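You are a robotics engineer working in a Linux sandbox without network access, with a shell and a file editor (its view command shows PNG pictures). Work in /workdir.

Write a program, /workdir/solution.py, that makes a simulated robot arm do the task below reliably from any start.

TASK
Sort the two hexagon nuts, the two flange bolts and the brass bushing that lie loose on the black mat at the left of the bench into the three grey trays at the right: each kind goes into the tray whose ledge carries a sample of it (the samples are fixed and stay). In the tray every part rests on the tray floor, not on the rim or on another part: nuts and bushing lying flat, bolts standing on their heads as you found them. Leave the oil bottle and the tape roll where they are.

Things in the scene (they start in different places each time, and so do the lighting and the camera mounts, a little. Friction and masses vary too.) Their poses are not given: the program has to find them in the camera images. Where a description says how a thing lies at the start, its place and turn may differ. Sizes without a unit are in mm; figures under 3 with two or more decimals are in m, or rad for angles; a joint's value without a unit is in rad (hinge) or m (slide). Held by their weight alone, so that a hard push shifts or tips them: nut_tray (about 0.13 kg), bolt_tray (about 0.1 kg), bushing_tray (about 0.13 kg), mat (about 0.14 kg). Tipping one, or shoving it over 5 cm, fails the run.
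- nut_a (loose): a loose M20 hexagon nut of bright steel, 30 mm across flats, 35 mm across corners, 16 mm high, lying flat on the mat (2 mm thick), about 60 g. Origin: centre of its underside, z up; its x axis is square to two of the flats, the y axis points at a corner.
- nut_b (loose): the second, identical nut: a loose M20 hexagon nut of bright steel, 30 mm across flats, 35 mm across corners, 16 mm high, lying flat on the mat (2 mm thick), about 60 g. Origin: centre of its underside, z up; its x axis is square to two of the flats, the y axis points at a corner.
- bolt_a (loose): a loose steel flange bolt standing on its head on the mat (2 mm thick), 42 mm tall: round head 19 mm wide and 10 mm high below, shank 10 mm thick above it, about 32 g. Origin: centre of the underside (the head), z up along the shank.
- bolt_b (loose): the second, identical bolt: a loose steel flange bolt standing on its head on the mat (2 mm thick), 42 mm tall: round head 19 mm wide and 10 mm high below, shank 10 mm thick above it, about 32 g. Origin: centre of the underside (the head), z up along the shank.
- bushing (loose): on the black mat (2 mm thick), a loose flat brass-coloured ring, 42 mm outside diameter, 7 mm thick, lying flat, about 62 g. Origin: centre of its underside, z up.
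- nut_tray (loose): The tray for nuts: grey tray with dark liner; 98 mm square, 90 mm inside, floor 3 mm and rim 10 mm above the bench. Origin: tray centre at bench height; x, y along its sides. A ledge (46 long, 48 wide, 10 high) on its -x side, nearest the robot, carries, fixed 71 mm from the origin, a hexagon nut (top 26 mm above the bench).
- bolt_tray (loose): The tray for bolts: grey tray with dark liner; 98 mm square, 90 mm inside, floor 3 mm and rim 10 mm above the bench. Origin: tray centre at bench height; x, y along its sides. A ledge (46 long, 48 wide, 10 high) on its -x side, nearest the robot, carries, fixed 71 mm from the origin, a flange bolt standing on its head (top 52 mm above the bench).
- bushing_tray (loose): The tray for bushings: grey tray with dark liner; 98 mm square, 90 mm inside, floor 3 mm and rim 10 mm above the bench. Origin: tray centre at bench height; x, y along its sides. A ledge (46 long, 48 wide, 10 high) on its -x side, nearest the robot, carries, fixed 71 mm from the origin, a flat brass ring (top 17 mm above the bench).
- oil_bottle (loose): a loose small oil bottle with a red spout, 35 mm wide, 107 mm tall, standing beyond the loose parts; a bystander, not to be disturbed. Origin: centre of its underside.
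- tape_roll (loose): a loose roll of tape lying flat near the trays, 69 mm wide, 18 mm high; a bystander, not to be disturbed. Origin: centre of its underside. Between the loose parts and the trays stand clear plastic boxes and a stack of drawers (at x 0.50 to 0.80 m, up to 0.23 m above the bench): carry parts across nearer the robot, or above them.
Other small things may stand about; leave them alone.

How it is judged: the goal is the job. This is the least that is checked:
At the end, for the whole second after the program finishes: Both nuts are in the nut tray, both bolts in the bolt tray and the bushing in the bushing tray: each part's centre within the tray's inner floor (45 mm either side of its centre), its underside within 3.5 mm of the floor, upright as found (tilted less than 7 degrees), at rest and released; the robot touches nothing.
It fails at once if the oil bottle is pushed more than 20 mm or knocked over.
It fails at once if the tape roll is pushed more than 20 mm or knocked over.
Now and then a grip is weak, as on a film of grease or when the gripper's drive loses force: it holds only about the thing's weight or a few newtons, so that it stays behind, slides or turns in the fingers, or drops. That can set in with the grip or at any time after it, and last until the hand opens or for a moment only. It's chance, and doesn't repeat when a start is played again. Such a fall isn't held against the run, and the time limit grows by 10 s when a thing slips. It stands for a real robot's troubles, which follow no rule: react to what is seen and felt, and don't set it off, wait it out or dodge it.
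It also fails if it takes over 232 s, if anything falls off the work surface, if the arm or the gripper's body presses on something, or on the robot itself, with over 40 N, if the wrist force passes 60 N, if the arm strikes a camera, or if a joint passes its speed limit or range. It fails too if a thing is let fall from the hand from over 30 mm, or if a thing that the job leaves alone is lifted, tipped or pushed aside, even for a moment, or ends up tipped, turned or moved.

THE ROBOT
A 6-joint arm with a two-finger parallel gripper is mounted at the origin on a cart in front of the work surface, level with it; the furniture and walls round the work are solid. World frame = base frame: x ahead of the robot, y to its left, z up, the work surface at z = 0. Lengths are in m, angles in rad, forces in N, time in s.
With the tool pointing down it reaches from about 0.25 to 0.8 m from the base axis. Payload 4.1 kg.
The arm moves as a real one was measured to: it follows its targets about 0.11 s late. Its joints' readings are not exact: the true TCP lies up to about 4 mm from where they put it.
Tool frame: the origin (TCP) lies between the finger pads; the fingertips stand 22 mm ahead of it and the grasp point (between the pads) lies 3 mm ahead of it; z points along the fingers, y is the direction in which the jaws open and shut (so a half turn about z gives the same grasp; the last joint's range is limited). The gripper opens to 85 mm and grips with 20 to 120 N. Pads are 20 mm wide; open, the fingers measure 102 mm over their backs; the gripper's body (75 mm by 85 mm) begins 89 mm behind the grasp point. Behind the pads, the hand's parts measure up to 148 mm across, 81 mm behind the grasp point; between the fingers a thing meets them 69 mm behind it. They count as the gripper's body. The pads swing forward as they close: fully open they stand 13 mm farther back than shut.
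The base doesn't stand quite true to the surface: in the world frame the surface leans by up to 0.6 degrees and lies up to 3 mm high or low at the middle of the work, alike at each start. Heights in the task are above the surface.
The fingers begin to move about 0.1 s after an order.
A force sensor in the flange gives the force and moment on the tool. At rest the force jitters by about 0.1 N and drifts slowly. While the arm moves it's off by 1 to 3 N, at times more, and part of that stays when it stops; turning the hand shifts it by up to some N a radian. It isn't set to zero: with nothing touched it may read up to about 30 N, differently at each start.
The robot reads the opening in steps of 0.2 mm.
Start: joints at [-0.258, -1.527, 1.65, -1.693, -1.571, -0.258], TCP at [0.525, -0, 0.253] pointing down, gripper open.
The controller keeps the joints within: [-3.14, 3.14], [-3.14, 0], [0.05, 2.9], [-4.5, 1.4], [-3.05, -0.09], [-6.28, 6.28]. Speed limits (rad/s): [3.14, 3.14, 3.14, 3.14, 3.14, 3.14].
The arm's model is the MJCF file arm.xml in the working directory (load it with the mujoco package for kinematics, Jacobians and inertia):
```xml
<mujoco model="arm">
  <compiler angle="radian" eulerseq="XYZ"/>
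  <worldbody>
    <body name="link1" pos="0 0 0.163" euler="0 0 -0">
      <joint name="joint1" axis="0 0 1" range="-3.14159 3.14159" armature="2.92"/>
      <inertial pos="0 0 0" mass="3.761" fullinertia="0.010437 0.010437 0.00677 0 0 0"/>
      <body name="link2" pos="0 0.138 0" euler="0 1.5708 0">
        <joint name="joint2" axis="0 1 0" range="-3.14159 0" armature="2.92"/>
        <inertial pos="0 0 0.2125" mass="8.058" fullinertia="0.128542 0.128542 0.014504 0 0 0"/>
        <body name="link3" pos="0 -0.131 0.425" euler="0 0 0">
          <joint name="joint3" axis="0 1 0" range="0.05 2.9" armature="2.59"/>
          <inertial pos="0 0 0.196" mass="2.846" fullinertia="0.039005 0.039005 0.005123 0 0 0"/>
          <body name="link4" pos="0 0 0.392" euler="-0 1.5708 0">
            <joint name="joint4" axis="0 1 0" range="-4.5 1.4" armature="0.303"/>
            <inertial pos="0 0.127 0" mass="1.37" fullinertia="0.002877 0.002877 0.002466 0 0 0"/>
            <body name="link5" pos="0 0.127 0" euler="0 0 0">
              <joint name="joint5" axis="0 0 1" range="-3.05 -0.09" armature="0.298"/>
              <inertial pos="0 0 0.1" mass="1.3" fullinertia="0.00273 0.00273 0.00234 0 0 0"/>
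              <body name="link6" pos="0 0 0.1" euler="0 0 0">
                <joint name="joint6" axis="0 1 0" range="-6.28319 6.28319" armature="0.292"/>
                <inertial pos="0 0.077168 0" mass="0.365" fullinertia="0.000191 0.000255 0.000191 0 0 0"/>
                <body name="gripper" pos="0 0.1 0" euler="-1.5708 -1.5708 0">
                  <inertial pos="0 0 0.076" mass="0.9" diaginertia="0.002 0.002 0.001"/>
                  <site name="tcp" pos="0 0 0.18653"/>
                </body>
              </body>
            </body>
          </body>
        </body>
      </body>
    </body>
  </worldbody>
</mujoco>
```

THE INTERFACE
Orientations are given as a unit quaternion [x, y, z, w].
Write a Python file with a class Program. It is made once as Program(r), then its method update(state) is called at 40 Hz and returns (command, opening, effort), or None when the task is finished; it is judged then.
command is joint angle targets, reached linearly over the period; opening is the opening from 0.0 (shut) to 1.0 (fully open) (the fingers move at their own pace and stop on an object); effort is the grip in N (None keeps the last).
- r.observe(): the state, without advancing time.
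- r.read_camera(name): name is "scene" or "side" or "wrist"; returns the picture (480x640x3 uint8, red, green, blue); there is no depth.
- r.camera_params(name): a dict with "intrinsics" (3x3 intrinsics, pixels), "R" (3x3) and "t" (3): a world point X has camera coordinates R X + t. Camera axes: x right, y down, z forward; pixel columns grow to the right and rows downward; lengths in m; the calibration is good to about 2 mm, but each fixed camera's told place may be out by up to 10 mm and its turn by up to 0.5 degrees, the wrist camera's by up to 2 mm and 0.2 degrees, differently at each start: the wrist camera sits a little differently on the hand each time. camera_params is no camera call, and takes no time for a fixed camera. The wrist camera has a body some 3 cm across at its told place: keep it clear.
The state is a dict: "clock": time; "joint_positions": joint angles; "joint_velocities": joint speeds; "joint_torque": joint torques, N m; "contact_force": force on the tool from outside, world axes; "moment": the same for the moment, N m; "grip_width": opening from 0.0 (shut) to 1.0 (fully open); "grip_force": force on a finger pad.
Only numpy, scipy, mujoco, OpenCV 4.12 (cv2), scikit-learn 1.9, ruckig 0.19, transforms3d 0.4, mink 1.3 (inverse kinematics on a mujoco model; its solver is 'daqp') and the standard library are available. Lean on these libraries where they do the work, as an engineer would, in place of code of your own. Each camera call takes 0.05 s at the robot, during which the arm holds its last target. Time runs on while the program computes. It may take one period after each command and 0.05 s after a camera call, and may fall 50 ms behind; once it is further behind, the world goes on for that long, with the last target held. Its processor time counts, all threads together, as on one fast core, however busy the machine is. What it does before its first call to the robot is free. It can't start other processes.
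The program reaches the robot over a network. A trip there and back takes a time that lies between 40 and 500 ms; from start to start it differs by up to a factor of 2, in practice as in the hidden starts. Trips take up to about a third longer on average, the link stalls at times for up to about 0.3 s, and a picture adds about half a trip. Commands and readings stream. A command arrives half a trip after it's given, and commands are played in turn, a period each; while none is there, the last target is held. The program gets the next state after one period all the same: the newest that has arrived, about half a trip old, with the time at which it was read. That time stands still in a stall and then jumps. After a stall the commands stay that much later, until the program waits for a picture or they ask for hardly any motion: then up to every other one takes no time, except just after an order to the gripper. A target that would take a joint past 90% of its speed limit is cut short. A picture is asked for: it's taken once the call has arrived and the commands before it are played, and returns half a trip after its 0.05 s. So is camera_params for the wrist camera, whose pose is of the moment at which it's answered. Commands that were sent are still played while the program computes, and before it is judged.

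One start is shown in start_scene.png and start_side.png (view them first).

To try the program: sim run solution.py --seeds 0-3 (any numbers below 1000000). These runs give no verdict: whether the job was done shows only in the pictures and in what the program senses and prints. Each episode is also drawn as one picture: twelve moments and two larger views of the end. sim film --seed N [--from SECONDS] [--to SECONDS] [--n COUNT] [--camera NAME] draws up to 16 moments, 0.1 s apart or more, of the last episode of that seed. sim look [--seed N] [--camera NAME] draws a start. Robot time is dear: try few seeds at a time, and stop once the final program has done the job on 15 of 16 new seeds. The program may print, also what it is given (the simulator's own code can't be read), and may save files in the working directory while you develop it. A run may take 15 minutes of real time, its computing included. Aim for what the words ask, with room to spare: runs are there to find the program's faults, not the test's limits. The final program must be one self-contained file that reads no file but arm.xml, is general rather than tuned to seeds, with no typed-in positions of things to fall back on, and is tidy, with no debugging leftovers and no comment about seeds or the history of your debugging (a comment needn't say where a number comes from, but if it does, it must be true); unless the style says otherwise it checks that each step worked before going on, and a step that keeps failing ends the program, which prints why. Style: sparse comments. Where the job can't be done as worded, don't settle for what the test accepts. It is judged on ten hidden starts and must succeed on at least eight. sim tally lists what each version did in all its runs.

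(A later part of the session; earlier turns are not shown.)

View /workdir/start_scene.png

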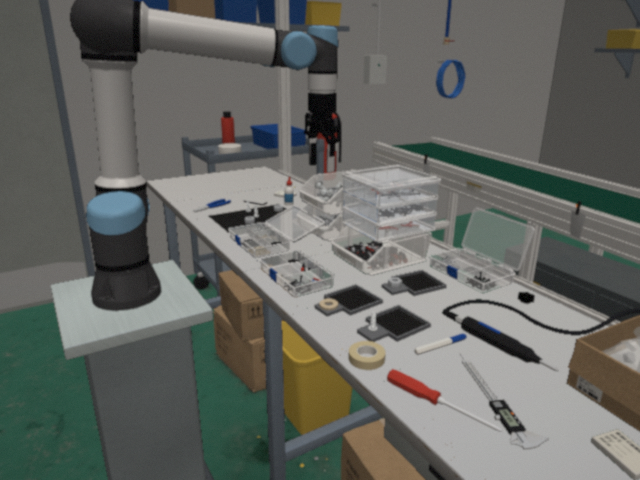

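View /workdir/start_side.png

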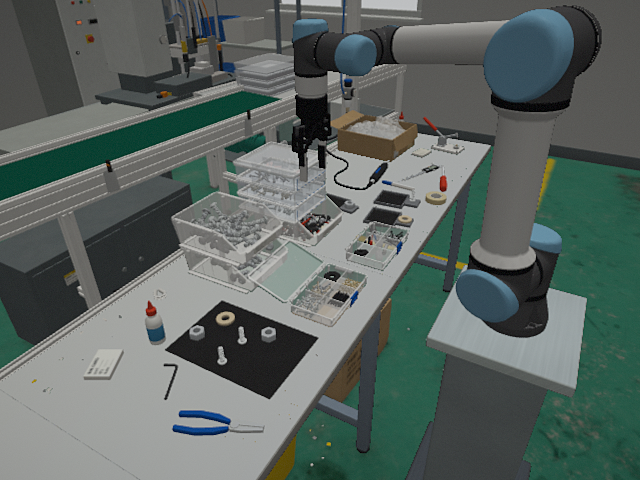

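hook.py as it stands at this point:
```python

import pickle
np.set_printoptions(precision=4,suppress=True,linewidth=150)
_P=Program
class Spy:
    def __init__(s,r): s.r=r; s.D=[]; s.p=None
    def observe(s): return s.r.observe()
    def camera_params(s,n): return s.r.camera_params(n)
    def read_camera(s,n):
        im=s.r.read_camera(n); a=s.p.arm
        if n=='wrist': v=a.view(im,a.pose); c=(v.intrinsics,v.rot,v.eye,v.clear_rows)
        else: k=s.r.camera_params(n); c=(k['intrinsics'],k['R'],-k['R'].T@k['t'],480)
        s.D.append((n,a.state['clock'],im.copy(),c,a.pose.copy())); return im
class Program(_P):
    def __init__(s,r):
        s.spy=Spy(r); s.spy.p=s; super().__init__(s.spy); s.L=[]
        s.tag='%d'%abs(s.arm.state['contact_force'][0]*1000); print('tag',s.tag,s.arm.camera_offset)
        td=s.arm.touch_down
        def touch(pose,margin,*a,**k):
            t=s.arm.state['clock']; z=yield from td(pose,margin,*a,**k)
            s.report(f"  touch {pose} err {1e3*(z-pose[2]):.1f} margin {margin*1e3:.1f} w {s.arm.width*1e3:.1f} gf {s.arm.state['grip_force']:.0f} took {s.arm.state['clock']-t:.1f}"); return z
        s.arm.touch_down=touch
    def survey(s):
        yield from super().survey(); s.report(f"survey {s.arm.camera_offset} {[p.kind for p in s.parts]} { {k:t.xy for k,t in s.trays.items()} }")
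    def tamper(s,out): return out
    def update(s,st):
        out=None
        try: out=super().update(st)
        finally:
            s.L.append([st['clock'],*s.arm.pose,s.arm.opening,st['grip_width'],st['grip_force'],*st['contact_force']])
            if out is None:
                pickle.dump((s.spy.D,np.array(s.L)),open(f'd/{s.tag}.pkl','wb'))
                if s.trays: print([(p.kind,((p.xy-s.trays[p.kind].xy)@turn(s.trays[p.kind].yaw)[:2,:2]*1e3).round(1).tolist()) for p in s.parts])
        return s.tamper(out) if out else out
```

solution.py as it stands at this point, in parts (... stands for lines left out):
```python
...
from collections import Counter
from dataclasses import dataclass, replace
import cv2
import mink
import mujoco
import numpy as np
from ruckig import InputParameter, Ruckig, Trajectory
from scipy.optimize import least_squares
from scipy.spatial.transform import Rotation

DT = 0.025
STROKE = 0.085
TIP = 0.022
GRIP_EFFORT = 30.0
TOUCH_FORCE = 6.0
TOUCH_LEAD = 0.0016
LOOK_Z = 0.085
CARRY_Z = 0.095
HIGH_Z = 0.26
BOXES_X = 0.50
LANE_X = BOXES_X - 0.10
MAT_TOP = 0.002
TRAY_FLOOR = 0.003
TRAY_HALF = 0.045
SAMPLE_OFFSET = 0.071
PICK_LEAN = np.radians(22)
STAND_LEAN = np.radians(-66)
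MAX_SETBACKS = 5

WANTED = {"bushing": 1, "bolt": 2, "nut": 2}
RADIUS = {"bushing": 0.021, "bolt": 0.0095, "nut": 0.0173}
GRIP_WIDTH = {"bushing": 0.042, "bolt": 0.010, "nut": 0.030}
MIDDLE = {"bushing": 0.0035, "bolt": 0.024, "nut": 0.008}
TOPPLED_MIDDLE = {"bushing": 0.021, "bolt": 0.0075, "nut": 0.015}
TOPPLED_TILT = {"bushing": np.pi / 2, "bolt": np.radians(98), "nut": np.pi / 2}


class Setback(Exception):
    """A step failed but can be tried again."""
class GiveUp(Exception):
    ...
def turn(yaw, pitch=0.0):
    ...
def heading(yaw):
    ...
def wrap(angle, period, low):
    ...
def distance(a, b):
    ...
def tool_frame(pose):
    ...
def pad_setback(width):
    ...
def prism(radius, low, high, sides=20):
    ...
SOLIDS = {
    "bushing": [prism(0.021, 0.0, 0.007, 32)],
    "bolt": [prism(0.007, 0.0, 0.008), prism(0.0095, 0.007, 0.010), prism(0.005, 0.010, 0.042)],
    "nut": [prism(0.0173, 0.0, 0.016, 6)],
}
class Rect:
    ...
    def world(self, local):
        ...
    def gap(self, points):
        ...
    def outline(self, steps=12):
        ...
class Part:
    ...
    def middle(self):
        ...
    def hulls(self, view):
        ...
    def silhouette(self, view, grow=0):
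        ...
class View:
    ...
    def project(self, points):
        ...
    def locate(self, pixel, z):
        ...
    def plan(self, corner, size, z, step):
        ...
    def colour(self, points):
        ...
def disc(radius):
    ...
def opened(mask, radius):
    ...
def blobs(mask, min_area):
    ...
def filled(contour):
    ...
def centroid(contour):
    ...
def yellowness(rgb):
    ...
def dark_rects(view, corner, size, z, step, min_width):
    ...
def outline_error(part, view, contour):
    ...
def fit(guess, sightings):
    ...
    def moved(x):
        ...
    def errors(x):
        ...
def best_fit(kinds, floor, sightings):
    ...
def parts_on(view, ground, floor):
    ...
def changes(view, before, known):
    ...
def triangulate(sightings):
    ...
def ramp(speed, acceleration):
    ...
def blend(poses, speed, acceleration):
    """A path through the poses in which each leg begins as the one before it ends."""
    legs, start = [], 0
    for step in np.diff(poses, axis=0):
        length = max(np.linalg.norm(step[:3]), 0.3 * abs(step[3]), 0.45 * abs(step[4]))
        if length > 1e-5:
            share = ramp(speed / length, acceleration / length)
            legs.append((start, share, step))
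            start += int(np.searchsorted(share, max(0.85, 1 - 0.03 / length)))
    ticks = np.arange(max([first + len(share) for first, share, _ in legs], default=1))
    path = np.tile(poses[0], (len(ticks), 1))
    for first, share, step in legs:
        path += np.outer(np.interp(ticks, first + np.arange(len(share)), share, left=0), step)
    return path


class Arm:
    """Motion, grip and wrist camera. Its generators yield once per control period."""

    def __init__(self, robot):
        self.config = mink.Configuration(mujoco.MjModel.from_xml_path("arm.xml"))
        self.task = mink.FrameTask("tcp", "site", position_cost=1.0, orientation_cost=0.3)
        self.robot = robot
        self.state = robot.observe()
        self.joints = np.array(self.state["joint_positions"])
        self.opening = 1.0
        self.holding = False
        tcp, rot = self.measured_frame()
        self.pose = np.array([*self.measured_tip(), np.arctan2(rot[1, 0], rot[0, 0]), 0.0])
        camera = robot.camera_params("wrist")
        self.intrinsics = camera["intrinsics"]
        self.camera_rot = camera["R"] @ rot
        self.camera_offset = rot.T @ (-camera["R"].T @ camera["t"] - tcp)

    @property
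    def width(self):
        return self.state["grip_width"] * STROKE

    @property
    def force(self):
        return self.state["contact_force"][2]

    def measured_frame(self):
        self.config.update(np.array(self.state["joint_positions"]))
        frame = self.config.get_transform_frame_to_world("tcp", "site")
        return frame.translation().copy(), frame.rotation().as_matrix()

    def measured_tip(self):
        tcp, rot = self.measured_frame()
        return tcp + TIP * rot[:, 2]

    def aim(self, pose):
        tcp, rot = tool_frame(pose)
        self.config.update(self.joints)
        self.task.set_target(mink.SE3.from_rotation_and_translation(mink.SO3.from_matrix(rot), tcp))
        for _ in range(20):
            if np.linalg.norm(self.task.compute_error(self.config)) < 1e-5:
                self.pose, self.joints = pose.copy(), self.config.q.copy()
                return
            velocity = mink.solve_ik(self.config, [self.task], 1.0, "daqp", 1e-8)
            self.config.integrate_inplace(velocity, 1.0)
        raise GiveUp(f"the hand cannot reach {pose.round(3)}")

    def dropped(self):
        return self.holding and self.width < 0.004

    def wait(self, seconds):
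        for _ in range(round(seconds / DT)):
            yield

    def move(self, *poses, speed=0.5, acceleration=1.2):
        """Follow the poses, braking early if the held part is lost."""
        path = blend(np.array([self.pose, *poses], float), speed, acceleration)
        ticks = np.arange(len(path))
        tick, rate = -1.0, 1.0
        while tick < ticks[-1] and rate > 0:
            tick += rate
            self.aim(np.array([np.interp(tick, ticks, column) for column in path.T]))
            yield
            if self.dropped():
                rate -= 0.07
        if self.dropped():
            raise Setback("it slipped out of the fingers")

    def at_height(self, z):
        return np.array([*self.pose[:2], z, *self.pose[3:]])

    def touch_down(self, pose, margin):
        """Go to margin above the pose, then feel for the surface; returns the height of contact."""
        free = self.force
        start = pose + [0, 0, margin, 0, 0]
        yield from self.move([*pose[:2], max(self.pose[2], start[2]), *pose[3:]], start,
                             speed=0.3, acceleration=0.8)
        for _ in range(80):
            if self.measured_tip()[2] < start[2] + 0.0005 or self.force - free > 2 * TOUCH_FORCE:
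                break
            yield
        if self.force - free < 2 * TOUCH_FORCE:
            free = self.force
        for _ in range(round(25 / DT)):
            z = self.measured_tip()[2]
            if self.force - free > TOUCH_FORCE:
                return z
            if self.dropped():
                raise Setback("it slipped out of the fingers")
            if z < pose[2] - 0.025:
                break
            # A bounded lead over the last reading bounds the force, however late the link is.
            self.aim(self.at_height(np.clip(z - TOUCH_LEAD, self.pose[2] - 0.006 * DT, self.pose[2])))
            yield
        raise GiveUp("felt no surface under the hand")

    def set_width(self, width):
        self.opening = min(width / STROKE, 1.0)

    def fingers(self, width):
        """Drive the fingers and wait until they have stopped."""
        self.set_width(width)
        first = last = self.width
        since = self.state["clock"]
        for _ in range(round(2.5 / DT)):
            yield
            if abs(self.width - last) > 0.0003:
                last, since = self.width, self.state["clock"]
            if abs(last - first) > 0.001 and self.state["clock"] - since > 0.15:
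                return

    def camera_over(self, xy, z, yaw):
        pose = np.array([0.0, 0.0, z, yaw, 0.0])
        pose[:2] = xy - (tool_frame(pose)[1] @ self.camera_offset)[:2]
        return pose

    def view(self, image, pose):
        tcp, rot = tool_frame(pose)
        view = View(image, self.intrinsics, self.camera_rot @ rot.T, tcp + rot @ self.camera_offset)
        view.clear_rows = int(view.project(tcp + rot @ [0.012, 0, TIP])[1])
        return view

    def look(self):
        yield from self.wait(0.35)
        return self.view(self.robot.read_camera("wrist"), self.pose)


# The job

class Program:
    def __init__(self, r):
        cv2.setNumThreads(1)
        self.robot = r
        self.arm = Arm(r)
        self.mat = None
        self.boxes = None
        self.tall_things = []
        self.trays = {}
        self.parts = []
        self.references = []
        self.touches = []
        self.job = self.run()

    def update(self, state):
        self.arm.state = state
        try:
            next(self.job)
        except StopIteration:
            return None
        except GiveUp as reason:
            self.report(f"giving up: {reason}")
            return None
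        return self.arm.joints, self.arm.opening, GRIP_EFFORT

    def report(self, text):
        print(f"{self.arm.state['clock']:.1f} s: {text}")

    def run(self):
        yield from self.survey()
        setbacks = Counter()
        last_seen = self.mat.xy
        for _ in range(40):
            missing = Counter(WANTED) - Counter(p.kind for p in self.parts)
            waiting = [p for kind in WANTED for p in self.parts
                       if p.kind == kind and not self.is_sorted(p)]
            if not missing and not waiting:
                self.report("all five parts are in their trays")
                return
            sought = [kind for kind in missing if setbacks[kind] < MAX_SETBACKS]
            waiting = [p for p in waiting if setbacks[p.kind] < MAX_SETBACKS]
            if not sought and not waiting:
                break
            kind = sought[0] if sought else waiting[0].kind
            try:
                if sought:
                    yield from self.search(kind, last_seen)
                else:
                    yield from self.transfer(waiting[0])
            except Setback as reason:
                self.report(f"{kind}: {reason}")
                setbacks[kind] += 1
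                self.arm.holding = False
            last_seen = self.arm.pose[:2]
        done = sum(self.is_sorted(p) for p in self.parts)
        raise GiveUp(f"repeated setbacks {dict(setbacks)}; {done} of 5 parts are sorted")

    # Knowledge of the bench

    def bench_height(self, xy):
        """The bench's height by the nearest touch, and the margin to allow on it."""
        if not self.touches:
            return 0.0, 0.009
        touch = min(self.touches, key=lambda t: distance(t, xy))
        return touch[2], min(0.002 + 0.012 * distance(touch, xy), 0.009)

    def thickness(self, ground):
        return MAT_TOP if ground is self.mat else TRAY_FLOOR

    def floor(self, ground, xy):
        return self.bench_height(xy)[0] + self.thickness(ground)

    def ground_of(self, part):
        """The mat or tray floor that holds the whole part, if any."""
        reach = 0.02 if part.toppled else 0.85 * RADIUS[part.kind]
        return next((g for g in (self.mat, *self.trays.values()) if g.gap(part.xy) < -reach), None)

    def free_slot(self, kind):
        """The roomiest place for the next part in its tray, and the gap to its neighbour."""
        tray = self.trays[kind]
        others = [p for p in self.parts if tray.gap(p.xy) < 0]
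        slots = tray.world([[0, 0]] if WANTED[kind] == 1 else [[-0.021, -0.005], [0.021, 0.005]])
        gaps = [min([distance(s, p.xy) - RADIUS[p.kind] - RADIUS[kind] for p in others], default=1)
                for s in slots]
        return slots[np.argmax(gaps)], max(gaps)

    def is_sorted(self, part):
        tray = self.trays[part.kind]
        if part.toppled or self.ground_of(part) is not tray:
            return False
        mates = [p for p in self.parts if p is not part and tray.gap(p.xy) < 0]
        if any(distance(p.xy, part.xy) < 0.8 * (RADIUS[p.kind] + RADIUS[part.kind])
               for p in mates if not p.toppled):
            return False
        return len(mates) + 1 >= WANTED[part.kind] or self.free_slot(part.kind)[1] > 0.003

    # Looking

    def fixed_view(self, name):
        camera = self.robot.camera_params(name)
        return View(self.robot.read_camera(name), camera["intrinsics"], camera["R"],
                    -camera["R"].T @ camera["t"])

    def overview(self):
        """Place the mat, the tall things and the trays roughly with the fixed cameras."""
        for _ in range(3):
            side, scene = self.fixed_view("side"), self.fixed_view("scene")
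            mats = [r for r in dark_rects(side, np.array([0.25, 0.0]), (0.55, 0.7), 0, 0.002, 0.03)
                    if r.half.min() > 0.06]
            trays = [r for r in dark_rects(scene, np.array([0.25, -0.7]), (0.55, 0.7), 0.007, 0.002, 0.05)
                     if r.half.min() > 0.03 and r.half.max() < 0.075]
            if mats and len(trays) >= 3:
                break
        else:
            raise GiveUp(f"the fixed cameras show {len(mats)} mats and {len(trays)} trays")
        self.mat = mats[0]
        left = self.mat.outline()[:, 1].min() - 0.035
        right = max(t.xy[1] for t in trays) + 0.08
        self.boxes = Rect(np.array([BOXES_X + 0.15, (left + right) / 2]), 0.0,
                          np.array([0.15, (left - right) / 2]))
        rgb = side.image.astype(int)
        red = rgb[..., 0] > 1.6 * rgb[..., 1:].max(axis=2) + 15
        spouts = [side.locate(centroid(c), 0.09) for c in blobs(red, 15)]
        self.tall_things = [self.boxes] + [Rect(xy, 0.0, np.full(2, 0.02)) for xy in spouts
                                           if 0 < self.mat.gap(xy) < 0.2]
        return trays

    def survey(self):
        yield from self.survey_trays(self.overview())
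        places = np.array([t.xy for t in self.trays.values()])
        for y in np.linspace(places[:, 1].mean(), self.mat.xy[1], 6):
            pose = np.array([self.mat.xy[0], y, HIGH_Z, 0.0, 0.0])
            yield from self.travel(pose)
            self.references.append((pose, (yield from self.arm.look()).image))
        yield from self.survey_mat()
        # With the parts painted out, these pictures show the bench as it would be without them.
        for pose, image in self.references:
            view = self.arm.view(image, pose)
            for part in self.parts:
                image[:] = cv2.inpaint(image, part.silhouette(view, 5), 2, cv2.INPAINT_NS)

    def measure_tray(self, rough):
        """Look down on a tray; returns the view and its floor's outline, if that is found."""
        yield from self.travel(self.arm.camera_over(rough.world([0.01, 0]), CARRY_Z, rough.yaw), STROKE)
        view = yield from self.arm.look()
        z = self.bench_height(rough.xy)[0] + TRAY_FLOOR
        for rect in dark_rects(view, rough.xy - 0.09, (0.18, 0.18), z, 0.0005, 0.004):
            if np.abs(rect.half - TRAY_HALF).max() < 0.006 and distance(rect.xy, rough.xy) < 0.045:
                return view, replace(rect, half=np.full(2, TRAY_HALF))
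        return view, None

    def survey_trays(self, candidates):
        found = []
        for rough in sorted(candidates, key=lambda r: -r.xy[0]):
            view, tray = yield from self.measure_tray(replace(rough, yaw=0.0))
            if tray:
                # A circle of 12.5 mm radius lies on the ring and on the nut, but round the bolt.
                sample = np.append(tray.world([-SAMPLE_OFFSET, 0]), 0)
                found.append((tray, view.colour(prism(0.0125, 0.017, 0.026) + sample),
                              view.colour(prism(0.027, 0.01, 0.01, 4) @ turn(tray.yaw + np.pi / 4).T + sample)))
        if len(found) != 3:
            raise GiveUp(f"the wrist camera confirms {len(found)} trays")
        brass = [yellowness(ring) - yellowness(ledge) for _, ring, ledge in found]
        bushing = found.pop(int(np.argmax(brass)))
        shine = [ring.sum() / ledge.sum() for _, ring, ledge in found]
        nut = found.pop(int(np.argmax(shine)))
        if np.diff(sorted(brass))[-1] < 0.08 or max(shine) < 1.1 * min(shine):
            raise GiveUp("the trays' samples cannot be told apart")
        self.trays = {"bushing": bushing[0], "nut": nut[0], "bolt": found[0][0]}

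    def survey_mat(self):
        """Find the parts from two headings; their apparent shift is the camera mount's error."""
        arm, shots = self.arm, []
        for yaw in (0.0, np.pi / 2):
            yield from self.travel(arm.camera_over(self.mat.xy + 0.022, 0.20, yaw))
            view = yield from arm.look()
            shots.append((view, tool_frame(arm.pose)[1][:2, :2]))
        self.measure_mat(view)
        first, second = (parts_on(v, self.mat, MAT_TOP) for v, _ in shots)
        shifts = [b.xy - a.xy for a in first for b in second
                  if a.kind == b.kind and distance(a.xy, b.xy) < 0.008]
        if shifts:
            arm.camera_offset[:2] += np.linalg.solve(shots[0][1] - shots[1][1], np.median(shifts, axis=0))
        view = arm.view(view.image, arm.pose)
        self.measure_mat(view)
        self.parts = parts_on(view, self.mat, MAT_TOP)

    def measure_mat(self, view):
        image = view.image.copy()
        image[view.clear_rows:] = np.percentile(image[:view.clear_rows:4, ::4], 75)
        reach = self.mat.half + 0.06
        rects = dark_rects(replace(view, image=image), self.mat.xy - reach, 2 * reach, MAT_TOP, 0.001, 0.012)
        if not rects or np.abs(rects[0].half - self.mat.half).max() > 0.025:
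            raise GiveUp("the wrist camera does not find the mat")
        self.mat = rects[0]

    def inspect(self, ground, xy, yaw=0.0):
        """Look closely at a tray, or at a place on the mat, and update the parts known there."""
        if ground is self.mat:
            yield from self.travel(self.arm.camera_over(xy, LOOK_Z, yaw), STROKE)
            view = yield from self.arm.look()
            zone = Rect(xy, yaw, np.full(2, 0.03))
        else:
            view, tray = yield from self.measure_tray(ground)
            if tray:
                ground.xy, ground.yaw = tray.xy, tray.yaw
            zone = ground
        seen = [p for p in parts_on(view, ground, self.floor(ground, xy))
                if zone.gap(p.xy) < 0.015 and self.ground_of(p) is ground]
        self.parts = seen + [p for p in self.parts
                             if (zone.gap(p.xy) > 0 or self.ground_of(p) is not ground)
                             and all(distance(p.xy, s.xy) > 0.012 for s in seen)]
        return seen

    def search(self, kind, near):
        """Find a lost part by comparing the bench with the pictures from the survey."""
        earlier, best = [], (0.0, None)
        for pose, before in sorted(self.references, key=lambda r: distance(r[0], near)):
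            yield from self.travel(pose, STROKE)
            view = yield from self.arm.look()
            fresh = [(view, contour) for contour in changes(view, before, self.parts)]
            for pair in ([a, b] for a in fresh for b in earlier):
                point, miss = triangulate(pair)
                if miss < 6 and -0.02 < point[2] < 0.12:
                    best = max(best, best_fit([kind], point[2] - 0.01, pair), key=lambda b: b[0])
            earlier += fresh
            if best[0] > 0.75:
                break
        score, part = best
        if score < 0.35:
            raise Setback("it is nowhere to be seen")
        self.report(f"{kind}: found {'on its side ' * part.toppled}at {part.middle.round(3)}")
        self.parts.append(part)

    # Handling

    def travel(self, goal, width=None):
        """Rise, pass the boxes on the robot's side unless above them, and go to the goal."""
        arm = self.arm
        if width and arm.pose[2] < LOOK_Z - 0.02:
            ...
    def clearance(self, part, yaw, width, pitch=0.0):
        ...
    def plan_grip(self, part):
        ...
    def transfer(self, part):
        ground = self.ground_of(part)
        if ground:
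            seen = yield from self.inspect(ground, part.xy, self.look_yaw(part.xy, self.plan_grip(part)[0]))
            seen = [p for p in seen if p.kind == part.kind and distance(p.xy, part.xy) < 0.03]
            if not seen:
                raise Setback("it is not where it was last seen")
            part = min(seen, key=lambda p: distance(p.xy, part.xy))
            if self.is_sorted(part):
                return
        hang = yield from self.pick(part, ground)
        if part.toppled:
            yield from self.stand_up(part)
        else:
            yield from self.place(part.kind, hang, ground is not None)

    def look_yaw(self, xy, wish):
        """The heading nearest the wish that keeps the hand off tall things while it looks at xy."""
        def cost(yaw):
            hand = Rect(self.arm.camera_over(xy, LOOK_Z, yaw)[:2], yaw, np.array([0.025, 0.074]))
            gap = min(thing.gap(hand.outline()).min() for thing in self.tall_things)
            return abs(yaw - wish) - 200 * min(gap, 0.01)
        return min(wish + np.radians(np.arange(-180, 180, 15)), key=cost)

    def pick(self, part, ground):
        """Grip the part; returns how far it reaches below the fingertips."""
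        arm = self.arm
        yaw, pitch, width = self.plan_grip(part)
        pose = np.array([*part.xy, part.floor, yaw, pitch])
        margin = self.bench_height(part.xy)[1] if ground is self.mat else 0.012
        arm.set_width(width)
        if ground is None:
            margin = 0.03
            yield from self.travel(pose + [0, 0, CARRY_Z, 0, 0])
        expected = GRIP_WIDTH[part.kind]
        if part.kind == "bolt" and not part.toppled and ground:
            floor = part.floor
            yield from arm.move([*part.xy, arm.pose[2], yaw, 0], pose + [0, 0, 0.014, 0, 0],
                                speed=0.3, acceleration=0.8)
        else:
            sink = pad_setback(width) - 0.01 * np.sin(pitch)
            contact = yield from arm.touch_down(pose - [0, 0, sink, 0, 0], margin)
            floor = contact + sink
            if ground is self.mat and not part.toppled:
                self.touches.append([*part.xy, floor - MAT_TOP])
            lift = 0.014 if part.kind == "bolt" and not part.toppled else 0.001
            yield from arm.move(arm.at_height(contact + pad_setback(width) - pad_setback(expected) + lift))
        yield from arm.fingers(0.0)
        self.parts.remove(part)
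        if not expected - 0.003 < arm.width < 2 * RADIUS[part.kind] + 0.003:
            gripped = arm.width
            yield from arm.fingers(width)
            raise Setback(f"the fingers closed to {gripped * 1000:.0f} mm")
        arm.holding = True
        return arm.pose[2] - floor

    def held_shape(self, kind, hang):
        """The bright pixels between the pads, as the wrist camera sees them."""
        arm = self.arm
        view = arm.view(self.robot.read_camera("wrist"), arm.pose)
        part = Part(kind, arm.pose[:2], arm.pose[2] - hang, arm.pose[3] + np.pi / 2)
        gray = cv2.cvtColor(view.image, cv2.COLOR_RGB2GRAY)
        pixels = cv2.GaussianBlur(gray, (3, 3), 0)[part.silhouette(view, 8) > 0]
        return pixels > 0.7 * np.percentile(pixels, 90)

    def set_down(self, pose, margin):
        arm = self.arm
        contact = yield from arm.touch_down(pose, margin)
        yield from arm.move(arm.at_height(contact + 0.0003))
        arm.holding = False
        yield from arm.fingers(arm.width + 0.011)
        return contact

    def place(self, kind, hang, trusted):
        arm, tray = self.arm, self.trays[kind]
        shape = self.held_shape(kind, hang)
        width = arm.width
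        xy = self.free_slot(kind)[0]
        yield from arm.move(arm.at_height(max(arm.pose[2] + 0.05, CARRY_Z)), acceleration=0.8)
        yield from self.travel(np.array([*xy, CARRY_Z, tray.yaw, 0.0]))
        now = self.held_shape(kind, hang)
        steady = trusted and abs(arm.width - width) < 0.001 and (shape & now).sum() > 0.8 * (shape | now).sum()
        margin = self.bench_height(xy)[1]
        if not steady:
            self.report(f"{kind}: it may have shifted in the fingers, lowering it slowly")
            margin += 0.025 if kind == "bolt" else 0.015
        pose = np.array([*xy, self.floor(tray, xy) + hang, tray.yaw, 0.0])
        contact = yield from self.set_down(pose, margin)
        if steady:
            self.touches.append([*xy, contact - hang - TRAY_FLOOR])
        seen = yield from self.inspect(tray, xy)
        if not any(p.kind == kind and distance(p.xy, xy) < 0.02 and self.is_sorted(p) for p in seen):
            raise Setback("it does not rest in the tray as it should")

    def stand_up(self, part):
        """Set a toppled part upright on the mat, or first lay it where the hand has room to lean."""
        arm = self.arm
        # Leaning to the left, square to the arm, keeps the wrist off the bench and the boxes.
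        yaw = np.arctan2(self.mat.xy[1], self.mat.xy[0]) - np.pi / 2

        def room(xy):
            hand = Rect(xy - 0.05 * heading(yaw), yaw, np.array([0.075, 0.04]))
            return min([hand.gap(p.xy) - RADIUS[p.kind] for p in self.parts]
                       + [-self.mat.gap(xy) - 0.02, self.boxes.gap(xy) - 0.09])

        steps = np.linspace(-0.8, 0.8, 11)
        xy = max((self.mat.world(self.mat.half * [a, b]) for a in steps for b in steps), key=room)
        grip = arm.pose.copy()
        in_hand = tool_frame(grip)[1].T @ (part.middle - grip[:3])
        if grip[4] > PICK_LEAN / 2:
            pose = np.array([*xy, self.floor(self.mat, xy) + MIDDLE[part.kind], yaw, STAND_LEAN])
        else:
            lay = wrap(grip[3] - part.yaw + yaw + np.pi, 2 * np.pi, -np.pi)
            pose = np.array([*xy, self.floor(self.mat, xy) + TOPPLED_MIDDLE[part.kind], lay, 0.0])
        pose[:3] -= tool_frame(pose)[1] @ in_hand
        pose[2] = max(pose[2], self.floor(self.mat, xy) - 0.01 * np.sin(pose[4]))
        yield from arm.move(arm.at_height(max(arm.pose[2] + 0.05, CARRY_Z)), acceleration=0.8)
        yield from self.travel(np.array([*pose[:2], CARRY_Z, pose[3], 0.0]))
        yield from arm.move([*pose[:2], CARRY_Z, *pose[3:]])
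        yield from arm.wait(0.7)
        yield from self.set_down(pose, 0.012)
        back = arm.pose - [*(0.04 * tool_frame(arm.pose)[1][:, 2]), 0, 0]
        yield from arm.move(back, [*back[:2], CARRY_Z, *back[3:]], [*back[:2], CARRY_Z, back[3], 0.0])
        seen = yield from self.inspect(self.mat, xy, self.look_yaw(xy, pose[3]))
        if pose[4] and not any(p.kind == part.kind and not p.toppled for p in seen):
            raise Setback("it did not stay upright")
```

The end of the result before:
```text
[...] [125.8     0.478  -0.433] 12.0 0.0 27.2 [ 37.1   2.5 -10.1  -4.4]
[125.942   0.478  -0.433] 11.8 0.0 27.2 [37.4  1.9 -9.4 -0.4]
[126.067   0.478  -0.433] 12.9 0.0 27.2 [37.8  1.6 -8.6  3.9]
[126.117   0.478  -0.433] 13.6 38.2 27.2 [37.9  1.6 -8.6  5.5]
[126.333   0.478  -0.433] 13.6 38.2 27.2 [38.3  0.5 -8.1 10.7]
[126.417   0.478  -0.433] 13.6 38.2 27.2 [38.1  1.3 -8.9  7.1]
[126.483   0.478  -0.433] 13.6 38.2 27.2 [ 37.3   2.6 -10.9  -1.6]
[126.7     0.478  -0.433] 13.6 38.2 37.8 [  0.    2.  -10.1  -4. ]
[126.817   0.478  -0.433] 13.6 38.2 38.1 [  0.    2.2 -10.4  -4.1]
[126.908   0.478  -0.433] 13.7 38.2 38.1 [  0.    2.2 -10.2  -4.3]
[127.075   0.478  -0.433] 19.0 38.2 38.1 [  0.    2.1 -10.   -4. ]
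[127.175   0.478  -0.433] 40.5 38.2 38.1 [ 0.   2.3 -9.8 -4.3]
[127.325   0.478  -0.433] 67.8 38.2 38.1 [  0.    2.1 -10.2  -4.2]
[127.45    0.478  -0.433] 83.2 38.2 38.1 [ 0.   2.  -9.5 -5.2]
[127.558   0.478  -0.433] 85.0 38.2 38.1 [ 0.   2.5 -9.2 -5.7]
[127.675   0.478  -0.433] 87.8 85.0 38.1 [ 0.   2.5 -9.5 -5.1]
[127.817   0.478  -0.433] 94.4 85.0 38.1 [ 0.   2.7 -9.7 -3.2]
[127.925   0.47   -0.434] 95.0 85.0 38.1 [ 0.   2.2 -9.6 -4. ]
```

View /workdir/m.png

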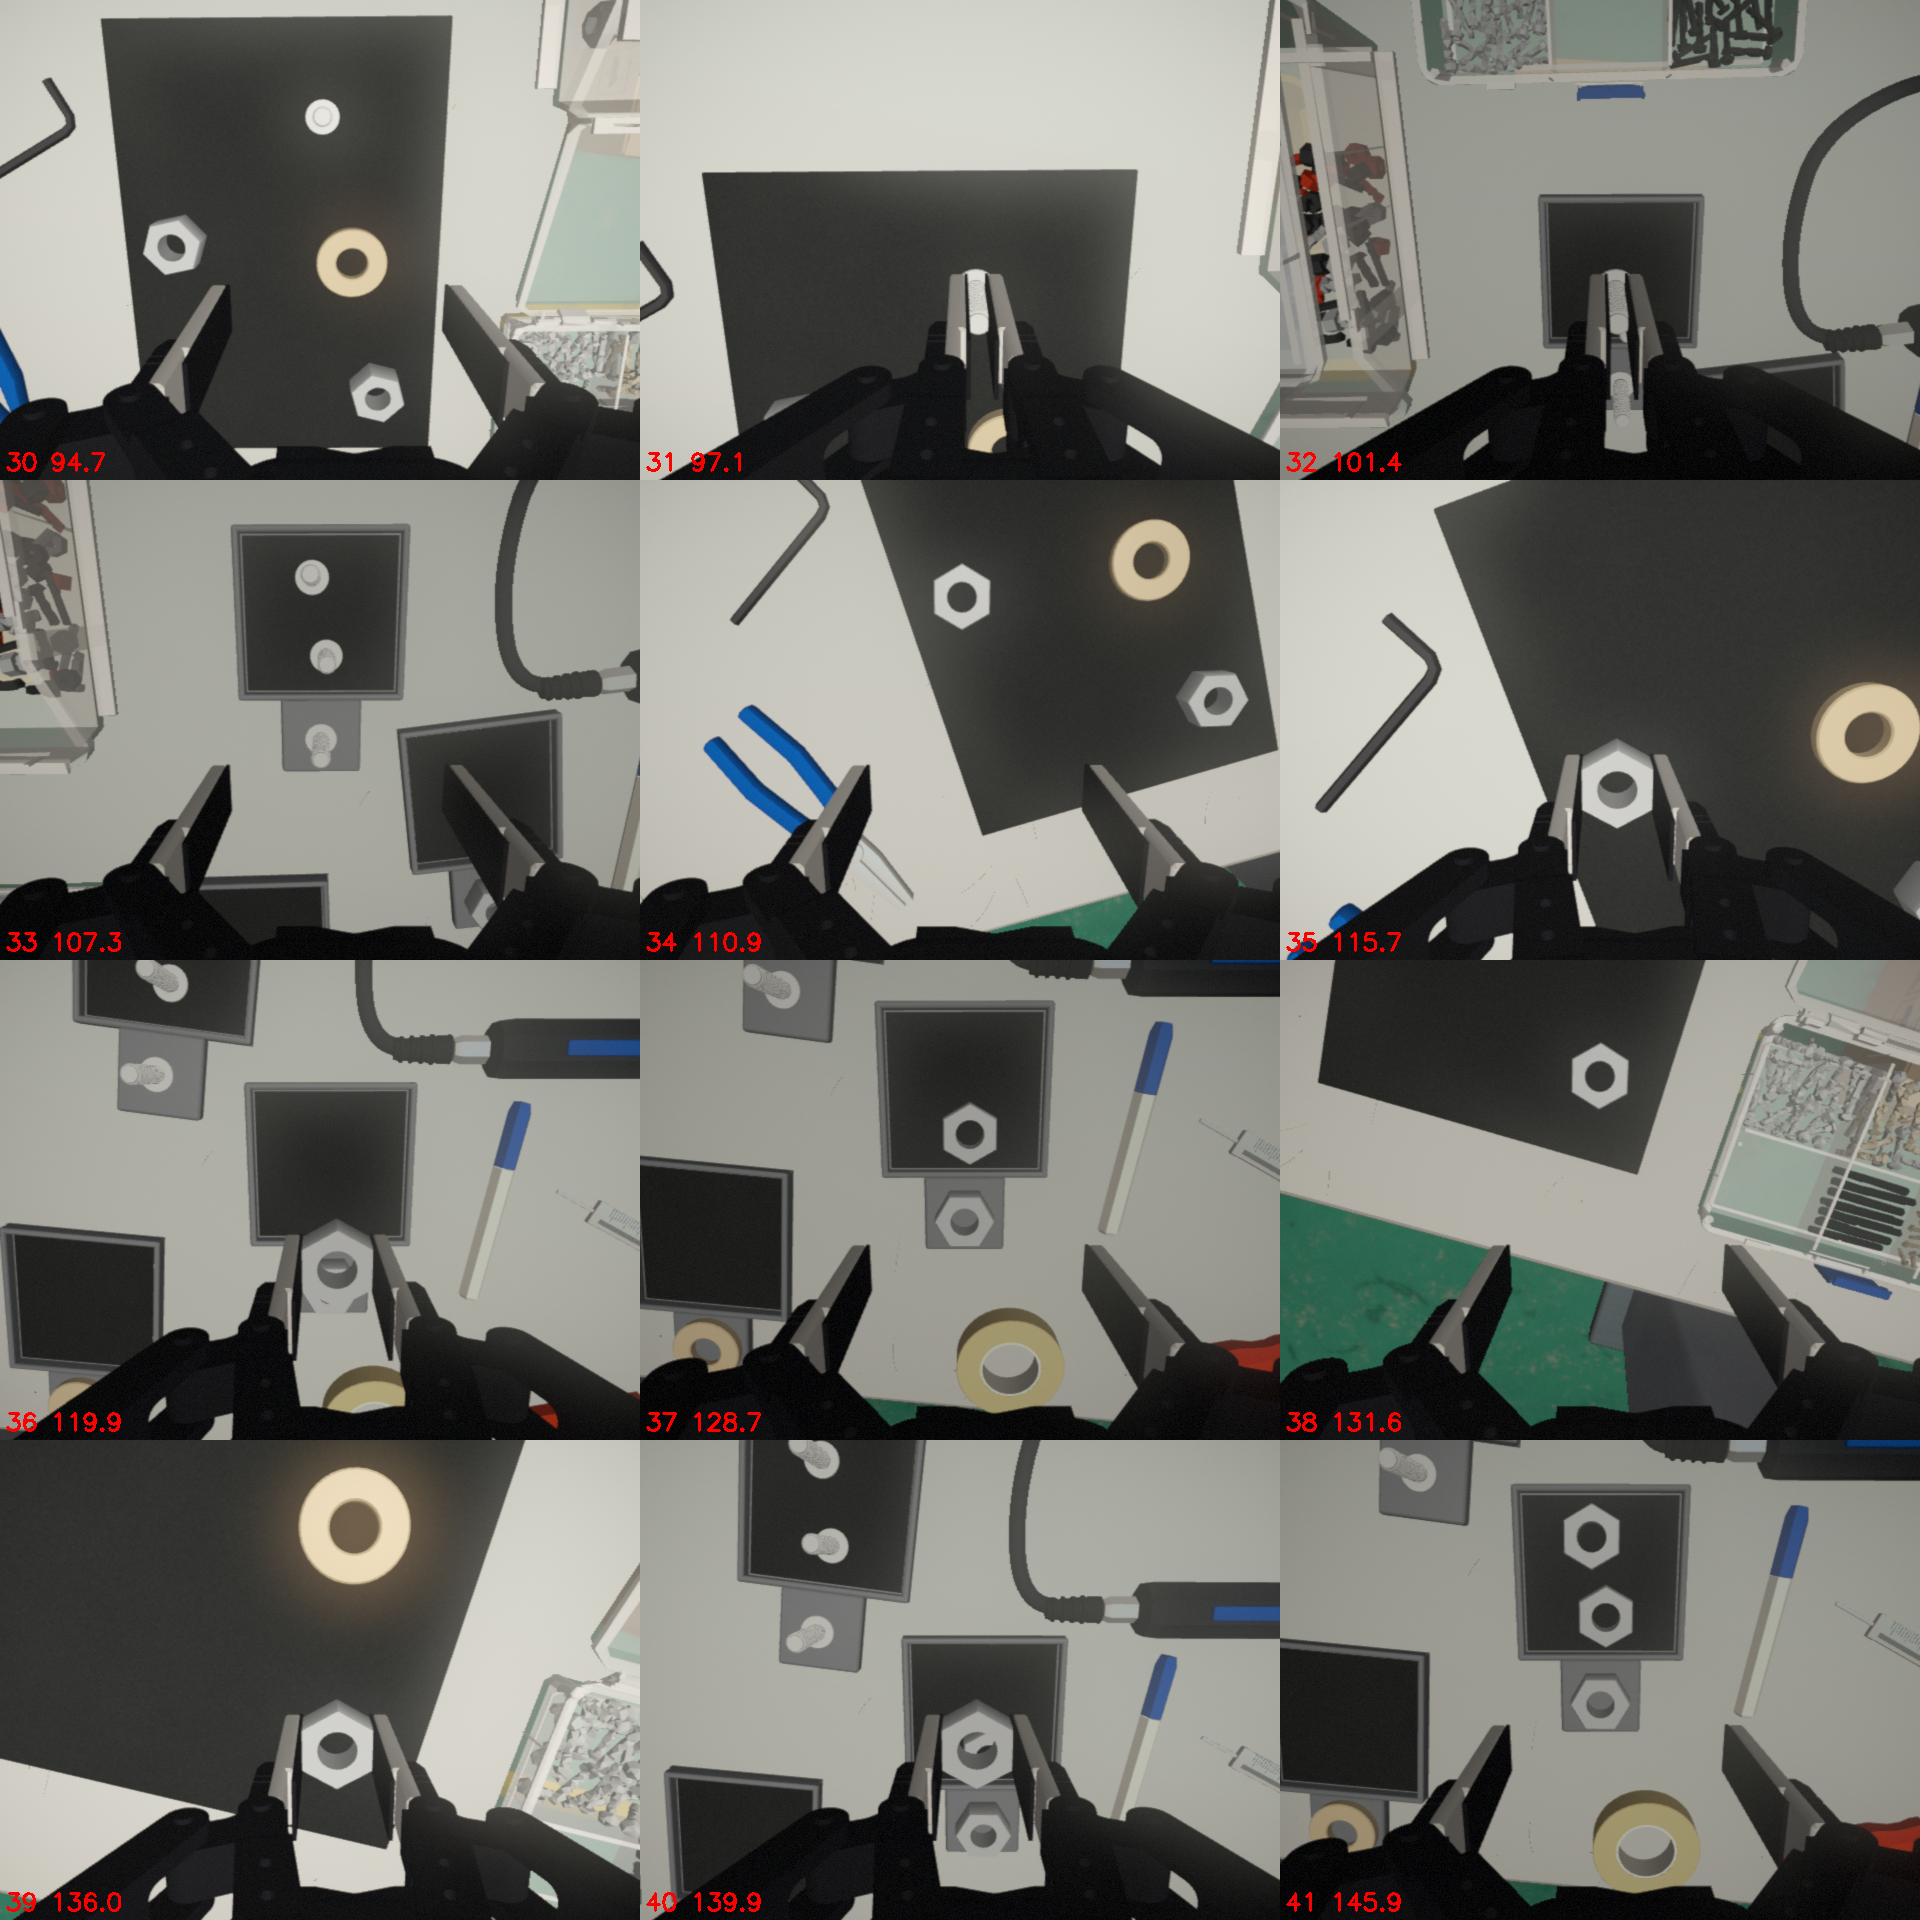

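```bash
cd /workdir; cat > ed.py <<'E'
s=open('solution.py').read()
def rep(a,b):
    global s
    assert s.count(a)==1,(s.count(a),a); s=s.replace(a,b)
def between(a,b,new):
    global s
    i=s.index(a); j=s.index(b,i) if b else len(s); s=s[:i]+new+s[j:]
def save(): open('solution.py','w').write(s)
E
cat > e1.py <<'E'
from ed import *
rep("GRIP_EFFORT = 30.0","GRIP_EFFORT = 22.0")
rep("HIGH_Z = 0.26\n","HIGH_Z = 0.26\nSEARCH_Z = 0.31\n")
rep('MIDDLE = {"bushing": 0.0035','SLIDE = {"bushing": 0.005, "bolt": 0.023, "nut": 0.012}\nMIDDLE = {"bushing": 0.0035')
rep("self.width < 0.004","self.width < 0.0025")
rep("max(0.85, 1 - 0.03 / length)","max(0.75, 1 - 0.06 / length)")
rep("expected - 0.003 < arm.width","expected - 0.006 < arm.width")
rep("yield from self.search(kind, last_seen)","yield from self.search(sought, last_seen)")
rep("""            last_seen = self.arm.pose[:2]
""","""            if not sought:
                last_seen = self.arm.measured_tip()
""")
rep("""        for y in np.linspace(places[:, 1].mean(), self.mat.xy[1], 6):
            pose = np.array([self.mat.xy[0], y, HIGH_Z, 0.0, 0.0])
""","""        for y in np.linspace(places[:, 1].min(), self.mat.xy[1] + 0.05, 6):
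            pose = self.arm.camera_over(np.array([LANE_X + 0.09, y]), SEARCH_Z, 0.0)
""")
rep("self.travel(arm.camera_over(self.mat.xy + 0.022, 0.20, yaw))","self.travel(self.over_mat(yaw))")
rep("    def survey_mat(self):","""    def over_mat(self, yaw):
        return self.arm.camera_over(self.mat.xy + 0.022, 0.20, yaw)

    def survey_mat(self):""")
between("    def inspect(","    # Handling",'''    def register(self, view, ground, zone):
        """Replace the parts known in a zone of the mat or a tray by those seen there now."""
        seen = [p for p in parts_on(view, ground, self.floor(ground, zone.xy))
                if zone.gap(p.xy) < 0.015 and self.ground_of(p) is ground]
        self.parts = seen + [p for p in self.parts
                             if (zone.gap(p.xy) > 0 or self.ground_of(p) is not ground)
                             and all(distance(p.xy, s.xy) > 0.012 for s in seen)]
        return seen

    def inspect(self, ground):
        if ground is self.mat:
            yield from self.travel(self.over_mat(np.pi / 2), STROKE)
            view = yield from self.arm.look()
        else:
            view, tray = yield from self.measure_tray(ground)
            if tray:
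                ground.xy, ground.yaw = tray.xy, tray.yaw
        return self.register(view, ground, ground)

    def inspect_spot(self, xy, yaw):
        """Look closely at a place on the mat, from near this heading but clear of tall things."""
        def cost(pose):
            hand = Rect(pose[:2], pose[3], np.array([0.025, 0.074]))
            gap = min(thing.gap(hand.outline()).min() for thing in self.tall_things)
            return abs(pose[3] - yaw) - 200 * min(gap, 0.01)

        poses = [self.arm.camera_over(xy, LOOK_Z, wrap(yaw + a, 2 * np.pi, -np.pi))
                 for a in np.arange(24) * np.pi / 12]
        yield from self.travel(min(poses, key=cost), STROKE)
        view = yield from self.arm.look()
        return self.register(view, self.mat, Rect(xy, self.arm.pose[3], np.full(2, 0.03)))

    def search(self, kinds, near):
        """Look for a lost part on the mat, in the trays and where the bench has changed."""
        stops = [(ground.gap(near[:2]), ground, None) for ground in (self.mat, *self.trays.values())]
        stops += [(0.02 + 0.3 * distance(pose, near), pose, image) for pose, image in self.references]
        known = sum(p.kind in kinds for p in self.parts)
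        earlier, best = [], (0.0, None)
        for _, where, before in sorted(stops, key=lambda stop: stop[0]):
            if before is None:
                yield from self.inspect(where)
                if sum(p.kind in kinds for p in self.parts) > known:
                    return
                continue
            yield from self.travel(where, STROKE)
            view = yield from self.arm.look()
            fresh = [(view, contour) for contour in changes(view, before, self.parts)]
            enough = 0.5 if best[0] > 0.5 else 0.75
            for pair in ([a, b] for a in fresh for b in earlier):
                point, miss = triangulate(pair)
                if miss < 5 and -0.02 < point[2] < 0.12:
                    best = max(best, best_fit(kinds, point[2] - 0.01, pair), key=lambda b: b[0])
            earlier += fresh
            if best[0] > enough:
                break
        score, part = best
        if score < 0.35:
            raise Setback("it is nowhere to be seen")
        self.report(f"{part.kind}: found {'on its side ' * part.toppled}at {part.middle.round(3)}")
        self.parts.append(part)

''')
rep("""            seen = yield from self.inspect(ground, part.xy, self.look_yaw(part.xy, self.plan_grip(part)[0]))
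""","""            if ground is self.mat:
                seen = yield from self.inspect_spot(part.xy, self.plan_grip(part)[0])
            else:
                seen = yield from self.inspect(ground)
""")
rep("self.place(part.kind, hang, ground is not None)","self.place(part.kind, hang)")
between("    def look_yaw(","    def pick(","")
rep('not part.toppled and ground:','not part.toppled and ground is self.mat and margin < 0.006:')
rep("pose + [0, 0, 0.014, 0, 0]","pose + [0, 0, SHANK_GRIP, 0, 0]")
rep("lift = 0.014 if","lift = SHANK_GRIP if")
rep("PICK_LEAN = np","SHANK_GRIP = 0.014\nPICK_LEAN = np")
between("    def held_shape(","    def set_down(","")
between("    def place(","    def stand_up(",'''    def place(self, kind, hang):
        tray = self.trays[kind]
        xy = self.free_slot(kind)[0]
        yield from self.travel(np.array([*xy, CARRY_Z, tray.yaw, 0.0]))
        margin = self.bench_height(xy)[1]
        pose = np.array([*xy, self.floor(tray, xy) + hang, tray.yaw, 0.0])
        contact = yield from self.set_down(pose, margin + SLIDE[kind])
        if abs(contact - pose[2]) < margin:
            self.touches.append([*xy, contact - hang - TRAY_FLOOR])
        seen = yield from self.inspect(tray)
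        if not any(p.kind == kind and distance(p.xy, xy) < 0.02 and self.is_sorted(p) for p in seen):
            raise Setback("it does not rest in the tray as it should")

''')
rep("""        yield from arm.move(arm.at_height(max(arm.pose[2] + 0.05, CARRY_Z)), acceleration=0.8)
""","")
rep("self.inspect(self.mat, xy, self.look_yaw(xy, pose[3]))","self.inspect_spot(xy, pose[3])")
save()
E
python3 e1.py
python3 - <<'E'
s=open('hook.py').read()
s=s.replace("pickle.dump((s.spy.D,np.array(s.L)),open(f'd/{s.tag}.pkl','wb'))","""pickle.dump((None,np.array(s.L)),open(f'd/{s.tag}.pkl','wb'))""")
s=s.replace("s.D.append((n,a.state['clock'],im.copy(),c,a.pose.copy())); return im","pickle.dump((n,a.state['clock'],im,c,a.pose.copy()),open(f'd/{s.p.tag}_{len(s.D):03d}.pk','wb')); s.D.append(0); return im")
open('hook.py','w').write(s)
E
cat > drop.py <<'E'

_Q=Program
class Program(_Q):
    n=0; kind=None
    def place(s,kind,hang):
        s.kind=kind
        try: yield from super().place(kind,hang)
        finally: s.kind=None
    def tamper(s,out):
        if s.kind in PLAN and s.arm.holding and s.arm.pose[1]<PLAN[s.kind] and s.arm.pose[2]>.06:
            del PLAN[s.kind]; s.n=8; s.w=s.arm.width/STROKE+.08; s.report(f'INJECT {s.arm.pose}')
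        if s.n: s.n-=1; return out[0],s.w,out[2]
        return out
E
(cat solution.py hook.py drop.py; echo "PLAN={'bushing':.24,'nut':0.02}") > dev2.py; cat solution.py hook.py > dev.py;  time sim run dev.py --seeds 2; time sim run dev2.py --seeds 3; df -h . | tail -1
```

```text
seed 2: ran (129.59 s, 0.65 s of it while the program computed)
  peaks (forces smoothed over 0.04 s; joint_speed as a share of its limit): {'wrist_N': 23.65, 'joint_speed': 0.59}
  printed:
    tag 422 [ 0.0732 -0.0083 -0.1658]
    20.1 s: survey [ 0.0751 -0.0085 -0.1658] ['bushing', 'nut', 'nut', 'bolt', 'bolt'] {'bushing': array([ 0.6069, -0.2979]), 'nut': array([ 0.4357, -0.2879]), 'bolt': array([ 0.4929, -0.4352])}
    28.9 s:   touch [ 0.4932  0.331  -0.0023  2.3562  0.    ] err 0.2 margin 9.0 w 56.1 gf 3 took 5.8
    37.2 s:   touch [ 0.6069 -0.2979  0.0023 -0.0788  0.    ] err 3.5 margin 14.0 w 38.3 gf 23 took 3.9
    46.4 s: bolt: it slipped out of the fingers
    54.6 s: bolt: it slipped out of the fingers
    72.1 s:   touch [ 0.4715 -0.438   0.0207 -0.1022  0.    ] err 0.5 margin 27.3 w 7.7 gf 25 took 7.3
    89.9 s:   touch [ 0.5164 -0.432   0.0212 -0.1024  0.    ] err 0.3 margin 25.5 w 7.8 gf 24 took 6.9
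    98.7 s:   touch [0.4375 0.4387 0.     0.1492 0.    ] err -0.5 margin 3.5 w 44.1 gf 3 took 3.1
    107.0 s:   touch [ 0.4143 -0.2909  0.0077 -0.0941  0.    ] err -0.5 margin 15.9 w 28.4 gf 23 took 5.0
    116.9 s:   touch [0.5651 0.3321 0.     1.2585 0.    ] err -0.1 margin 2.9 w 44.1 gf 3 took 4.3
    125.1 s:   touch [ 0.459  -0.2846  0.0072 -0.093   0.    ] err -0.1 margin 14.5 w 28.4 gf 24 took 4.6
    127.9 s: all five parts are in their trays
    [('nut', [20.7, 5.4]), ('nut', [-23.0, -5.1]), ('bolt', [21.0, 5.1]), ('bolt', [-22.4, -5.3]), ('bushing', [-1.6, -0.1])]
seed 2 drawn, picture: /workdir/pics/film_5_2.png
1 run
seed 3: ran (188.84 s, 1.12 s of it while the program computed)
  peaks (forces smoothed over 0.04 s; joint_speed as a share of its limit): {'wrist_N': 32.65, 'joint_speed': 0.77}
  printed:
    tag 5113 [ 0.0732 -0.0083 -0.1658]
    20.5 s: survey [ 0.0738 -0.0074 -0.1658] ['bushing', 'nut', 'nut', 'bolt', 'bolt'] {'bushing': array([ 0.4336, -0.2882]), 'nut': array([ 0.4748, -0.4246]), 'bolt': array([ 0.6361, -0.2805])}
    27.3 s:   touch [ 0.4221  0.3209 -0.0023  0.      0.    ] err 0.3 margin 9.0 w 56.1 gf 3 took 4.3
    29.2 s: bushing: it slipped out of the fingers
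    36.2 s:   touch [ 0.4218  0.3135 -0.002   0.      0.    ] err -0.0 margin 2.1 w 56.1 gf 5 took 2.9
    38.1 s: INJECT [0.4233 0.2338 0.095  0.0014 0.    ]
    39.4 s: bushing: it slipped out of the fingers
    48.8 s: bushing: found at [0.425 0.161 0.028]
    60.3 s:   touch [0.425  0.1611 0.0198 2.618  0.    ] err 0.3 margin 30.0 w 56.1 gf 3 took 8.8
    62.2 s: bushing: the fingers closed to 35 mm
    67.1 s: bushing: found at [0.427 0.164 0.025]
    76.8 s:   touch [0.4272 0.1643 0.0174 2.618  0.    ] err 7.9 margin 30.0 w 56.1 gf 3 took 7.1
    78.7 s: bushing: the fingers closed to 20 mm
    83.6 s: bushing: found at [0.42  0.155 0.021]
    93.0 s:   touch [0.4204 0.1554 0.0133 2.618  0.    ] err 11.2 margin 30.0 w 56.1 gf 7 took 6.5
    95.1 s: bushing: the fingers closed to 0 mm
    112.9 s:   touch [ 0.6148 -0.2839  0.0172 -0.0757  0.    ] err 3.4 margin 32.0 w 7.7 gf 25 took 8.3
    131.6 s:   touch [ 0.6579 -0.278   0.0206 -0.0758  0.    ] err -0.3 margin 25.5 w 7.7 gf 24 took 7.6
    141.1 s:   touch [0.5042 0.4381 0.0002 0.3477 0.    ] err -0.7 margin 3.7 w 44.1 gf 3 took 3.4
    143.8 s: INJECT [0.4    0.0174 0.095  0.1874 0.    ]
    145.0 s: nut: it slipped out of the fingers
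    153.5 s: nut: found at [ 0.41  -0.062  0.027]
    159.2 s:   touch [0.4188 0.4063 0.0002 0.196  0.    ] err -0.5 margin 3.0 w 44.1 gf 3 took 3.1
    168.6 s:   touch [ 0.4546 -0.4309  0.0071  0.0258  0.    ] err 0.7 margin 16.6 w 28.6 gf 23 took 5.4
    178.6 s:   touch [ 0.41   -0.0617  0.017  -1.3204  0.    ] err 12.7 margin 30.0 w 44.1 gf 3 took 5.6
    184.3 s:   touch [ 0.4963 -0.4198  0.0079  0.026   0.    ] err 10.9 margin 14.5 w 27.7 gf 23 took 2.3
    187.0 s: giving up: repeated setbacks {'bushing': 5, 'nut': 1}; 4 of 5 parts are sorted
    [('nut', [22.3, 4.8]), ('nut', [-21.1, -5.3]), ('bolt', [20.9, 4.8]), ('bolt', [-21.1, -4.4])]
seed 3 drawn, picture: /workdir/pics/film_6_3.png
1 run
/dev/vda        252G  2.1G   80G   3% /

real	4m22.916s
user	0m0.044s
sys	0m0.000s

real	6m51.573s
user	0m0.040s
sys	0m0.000s
```

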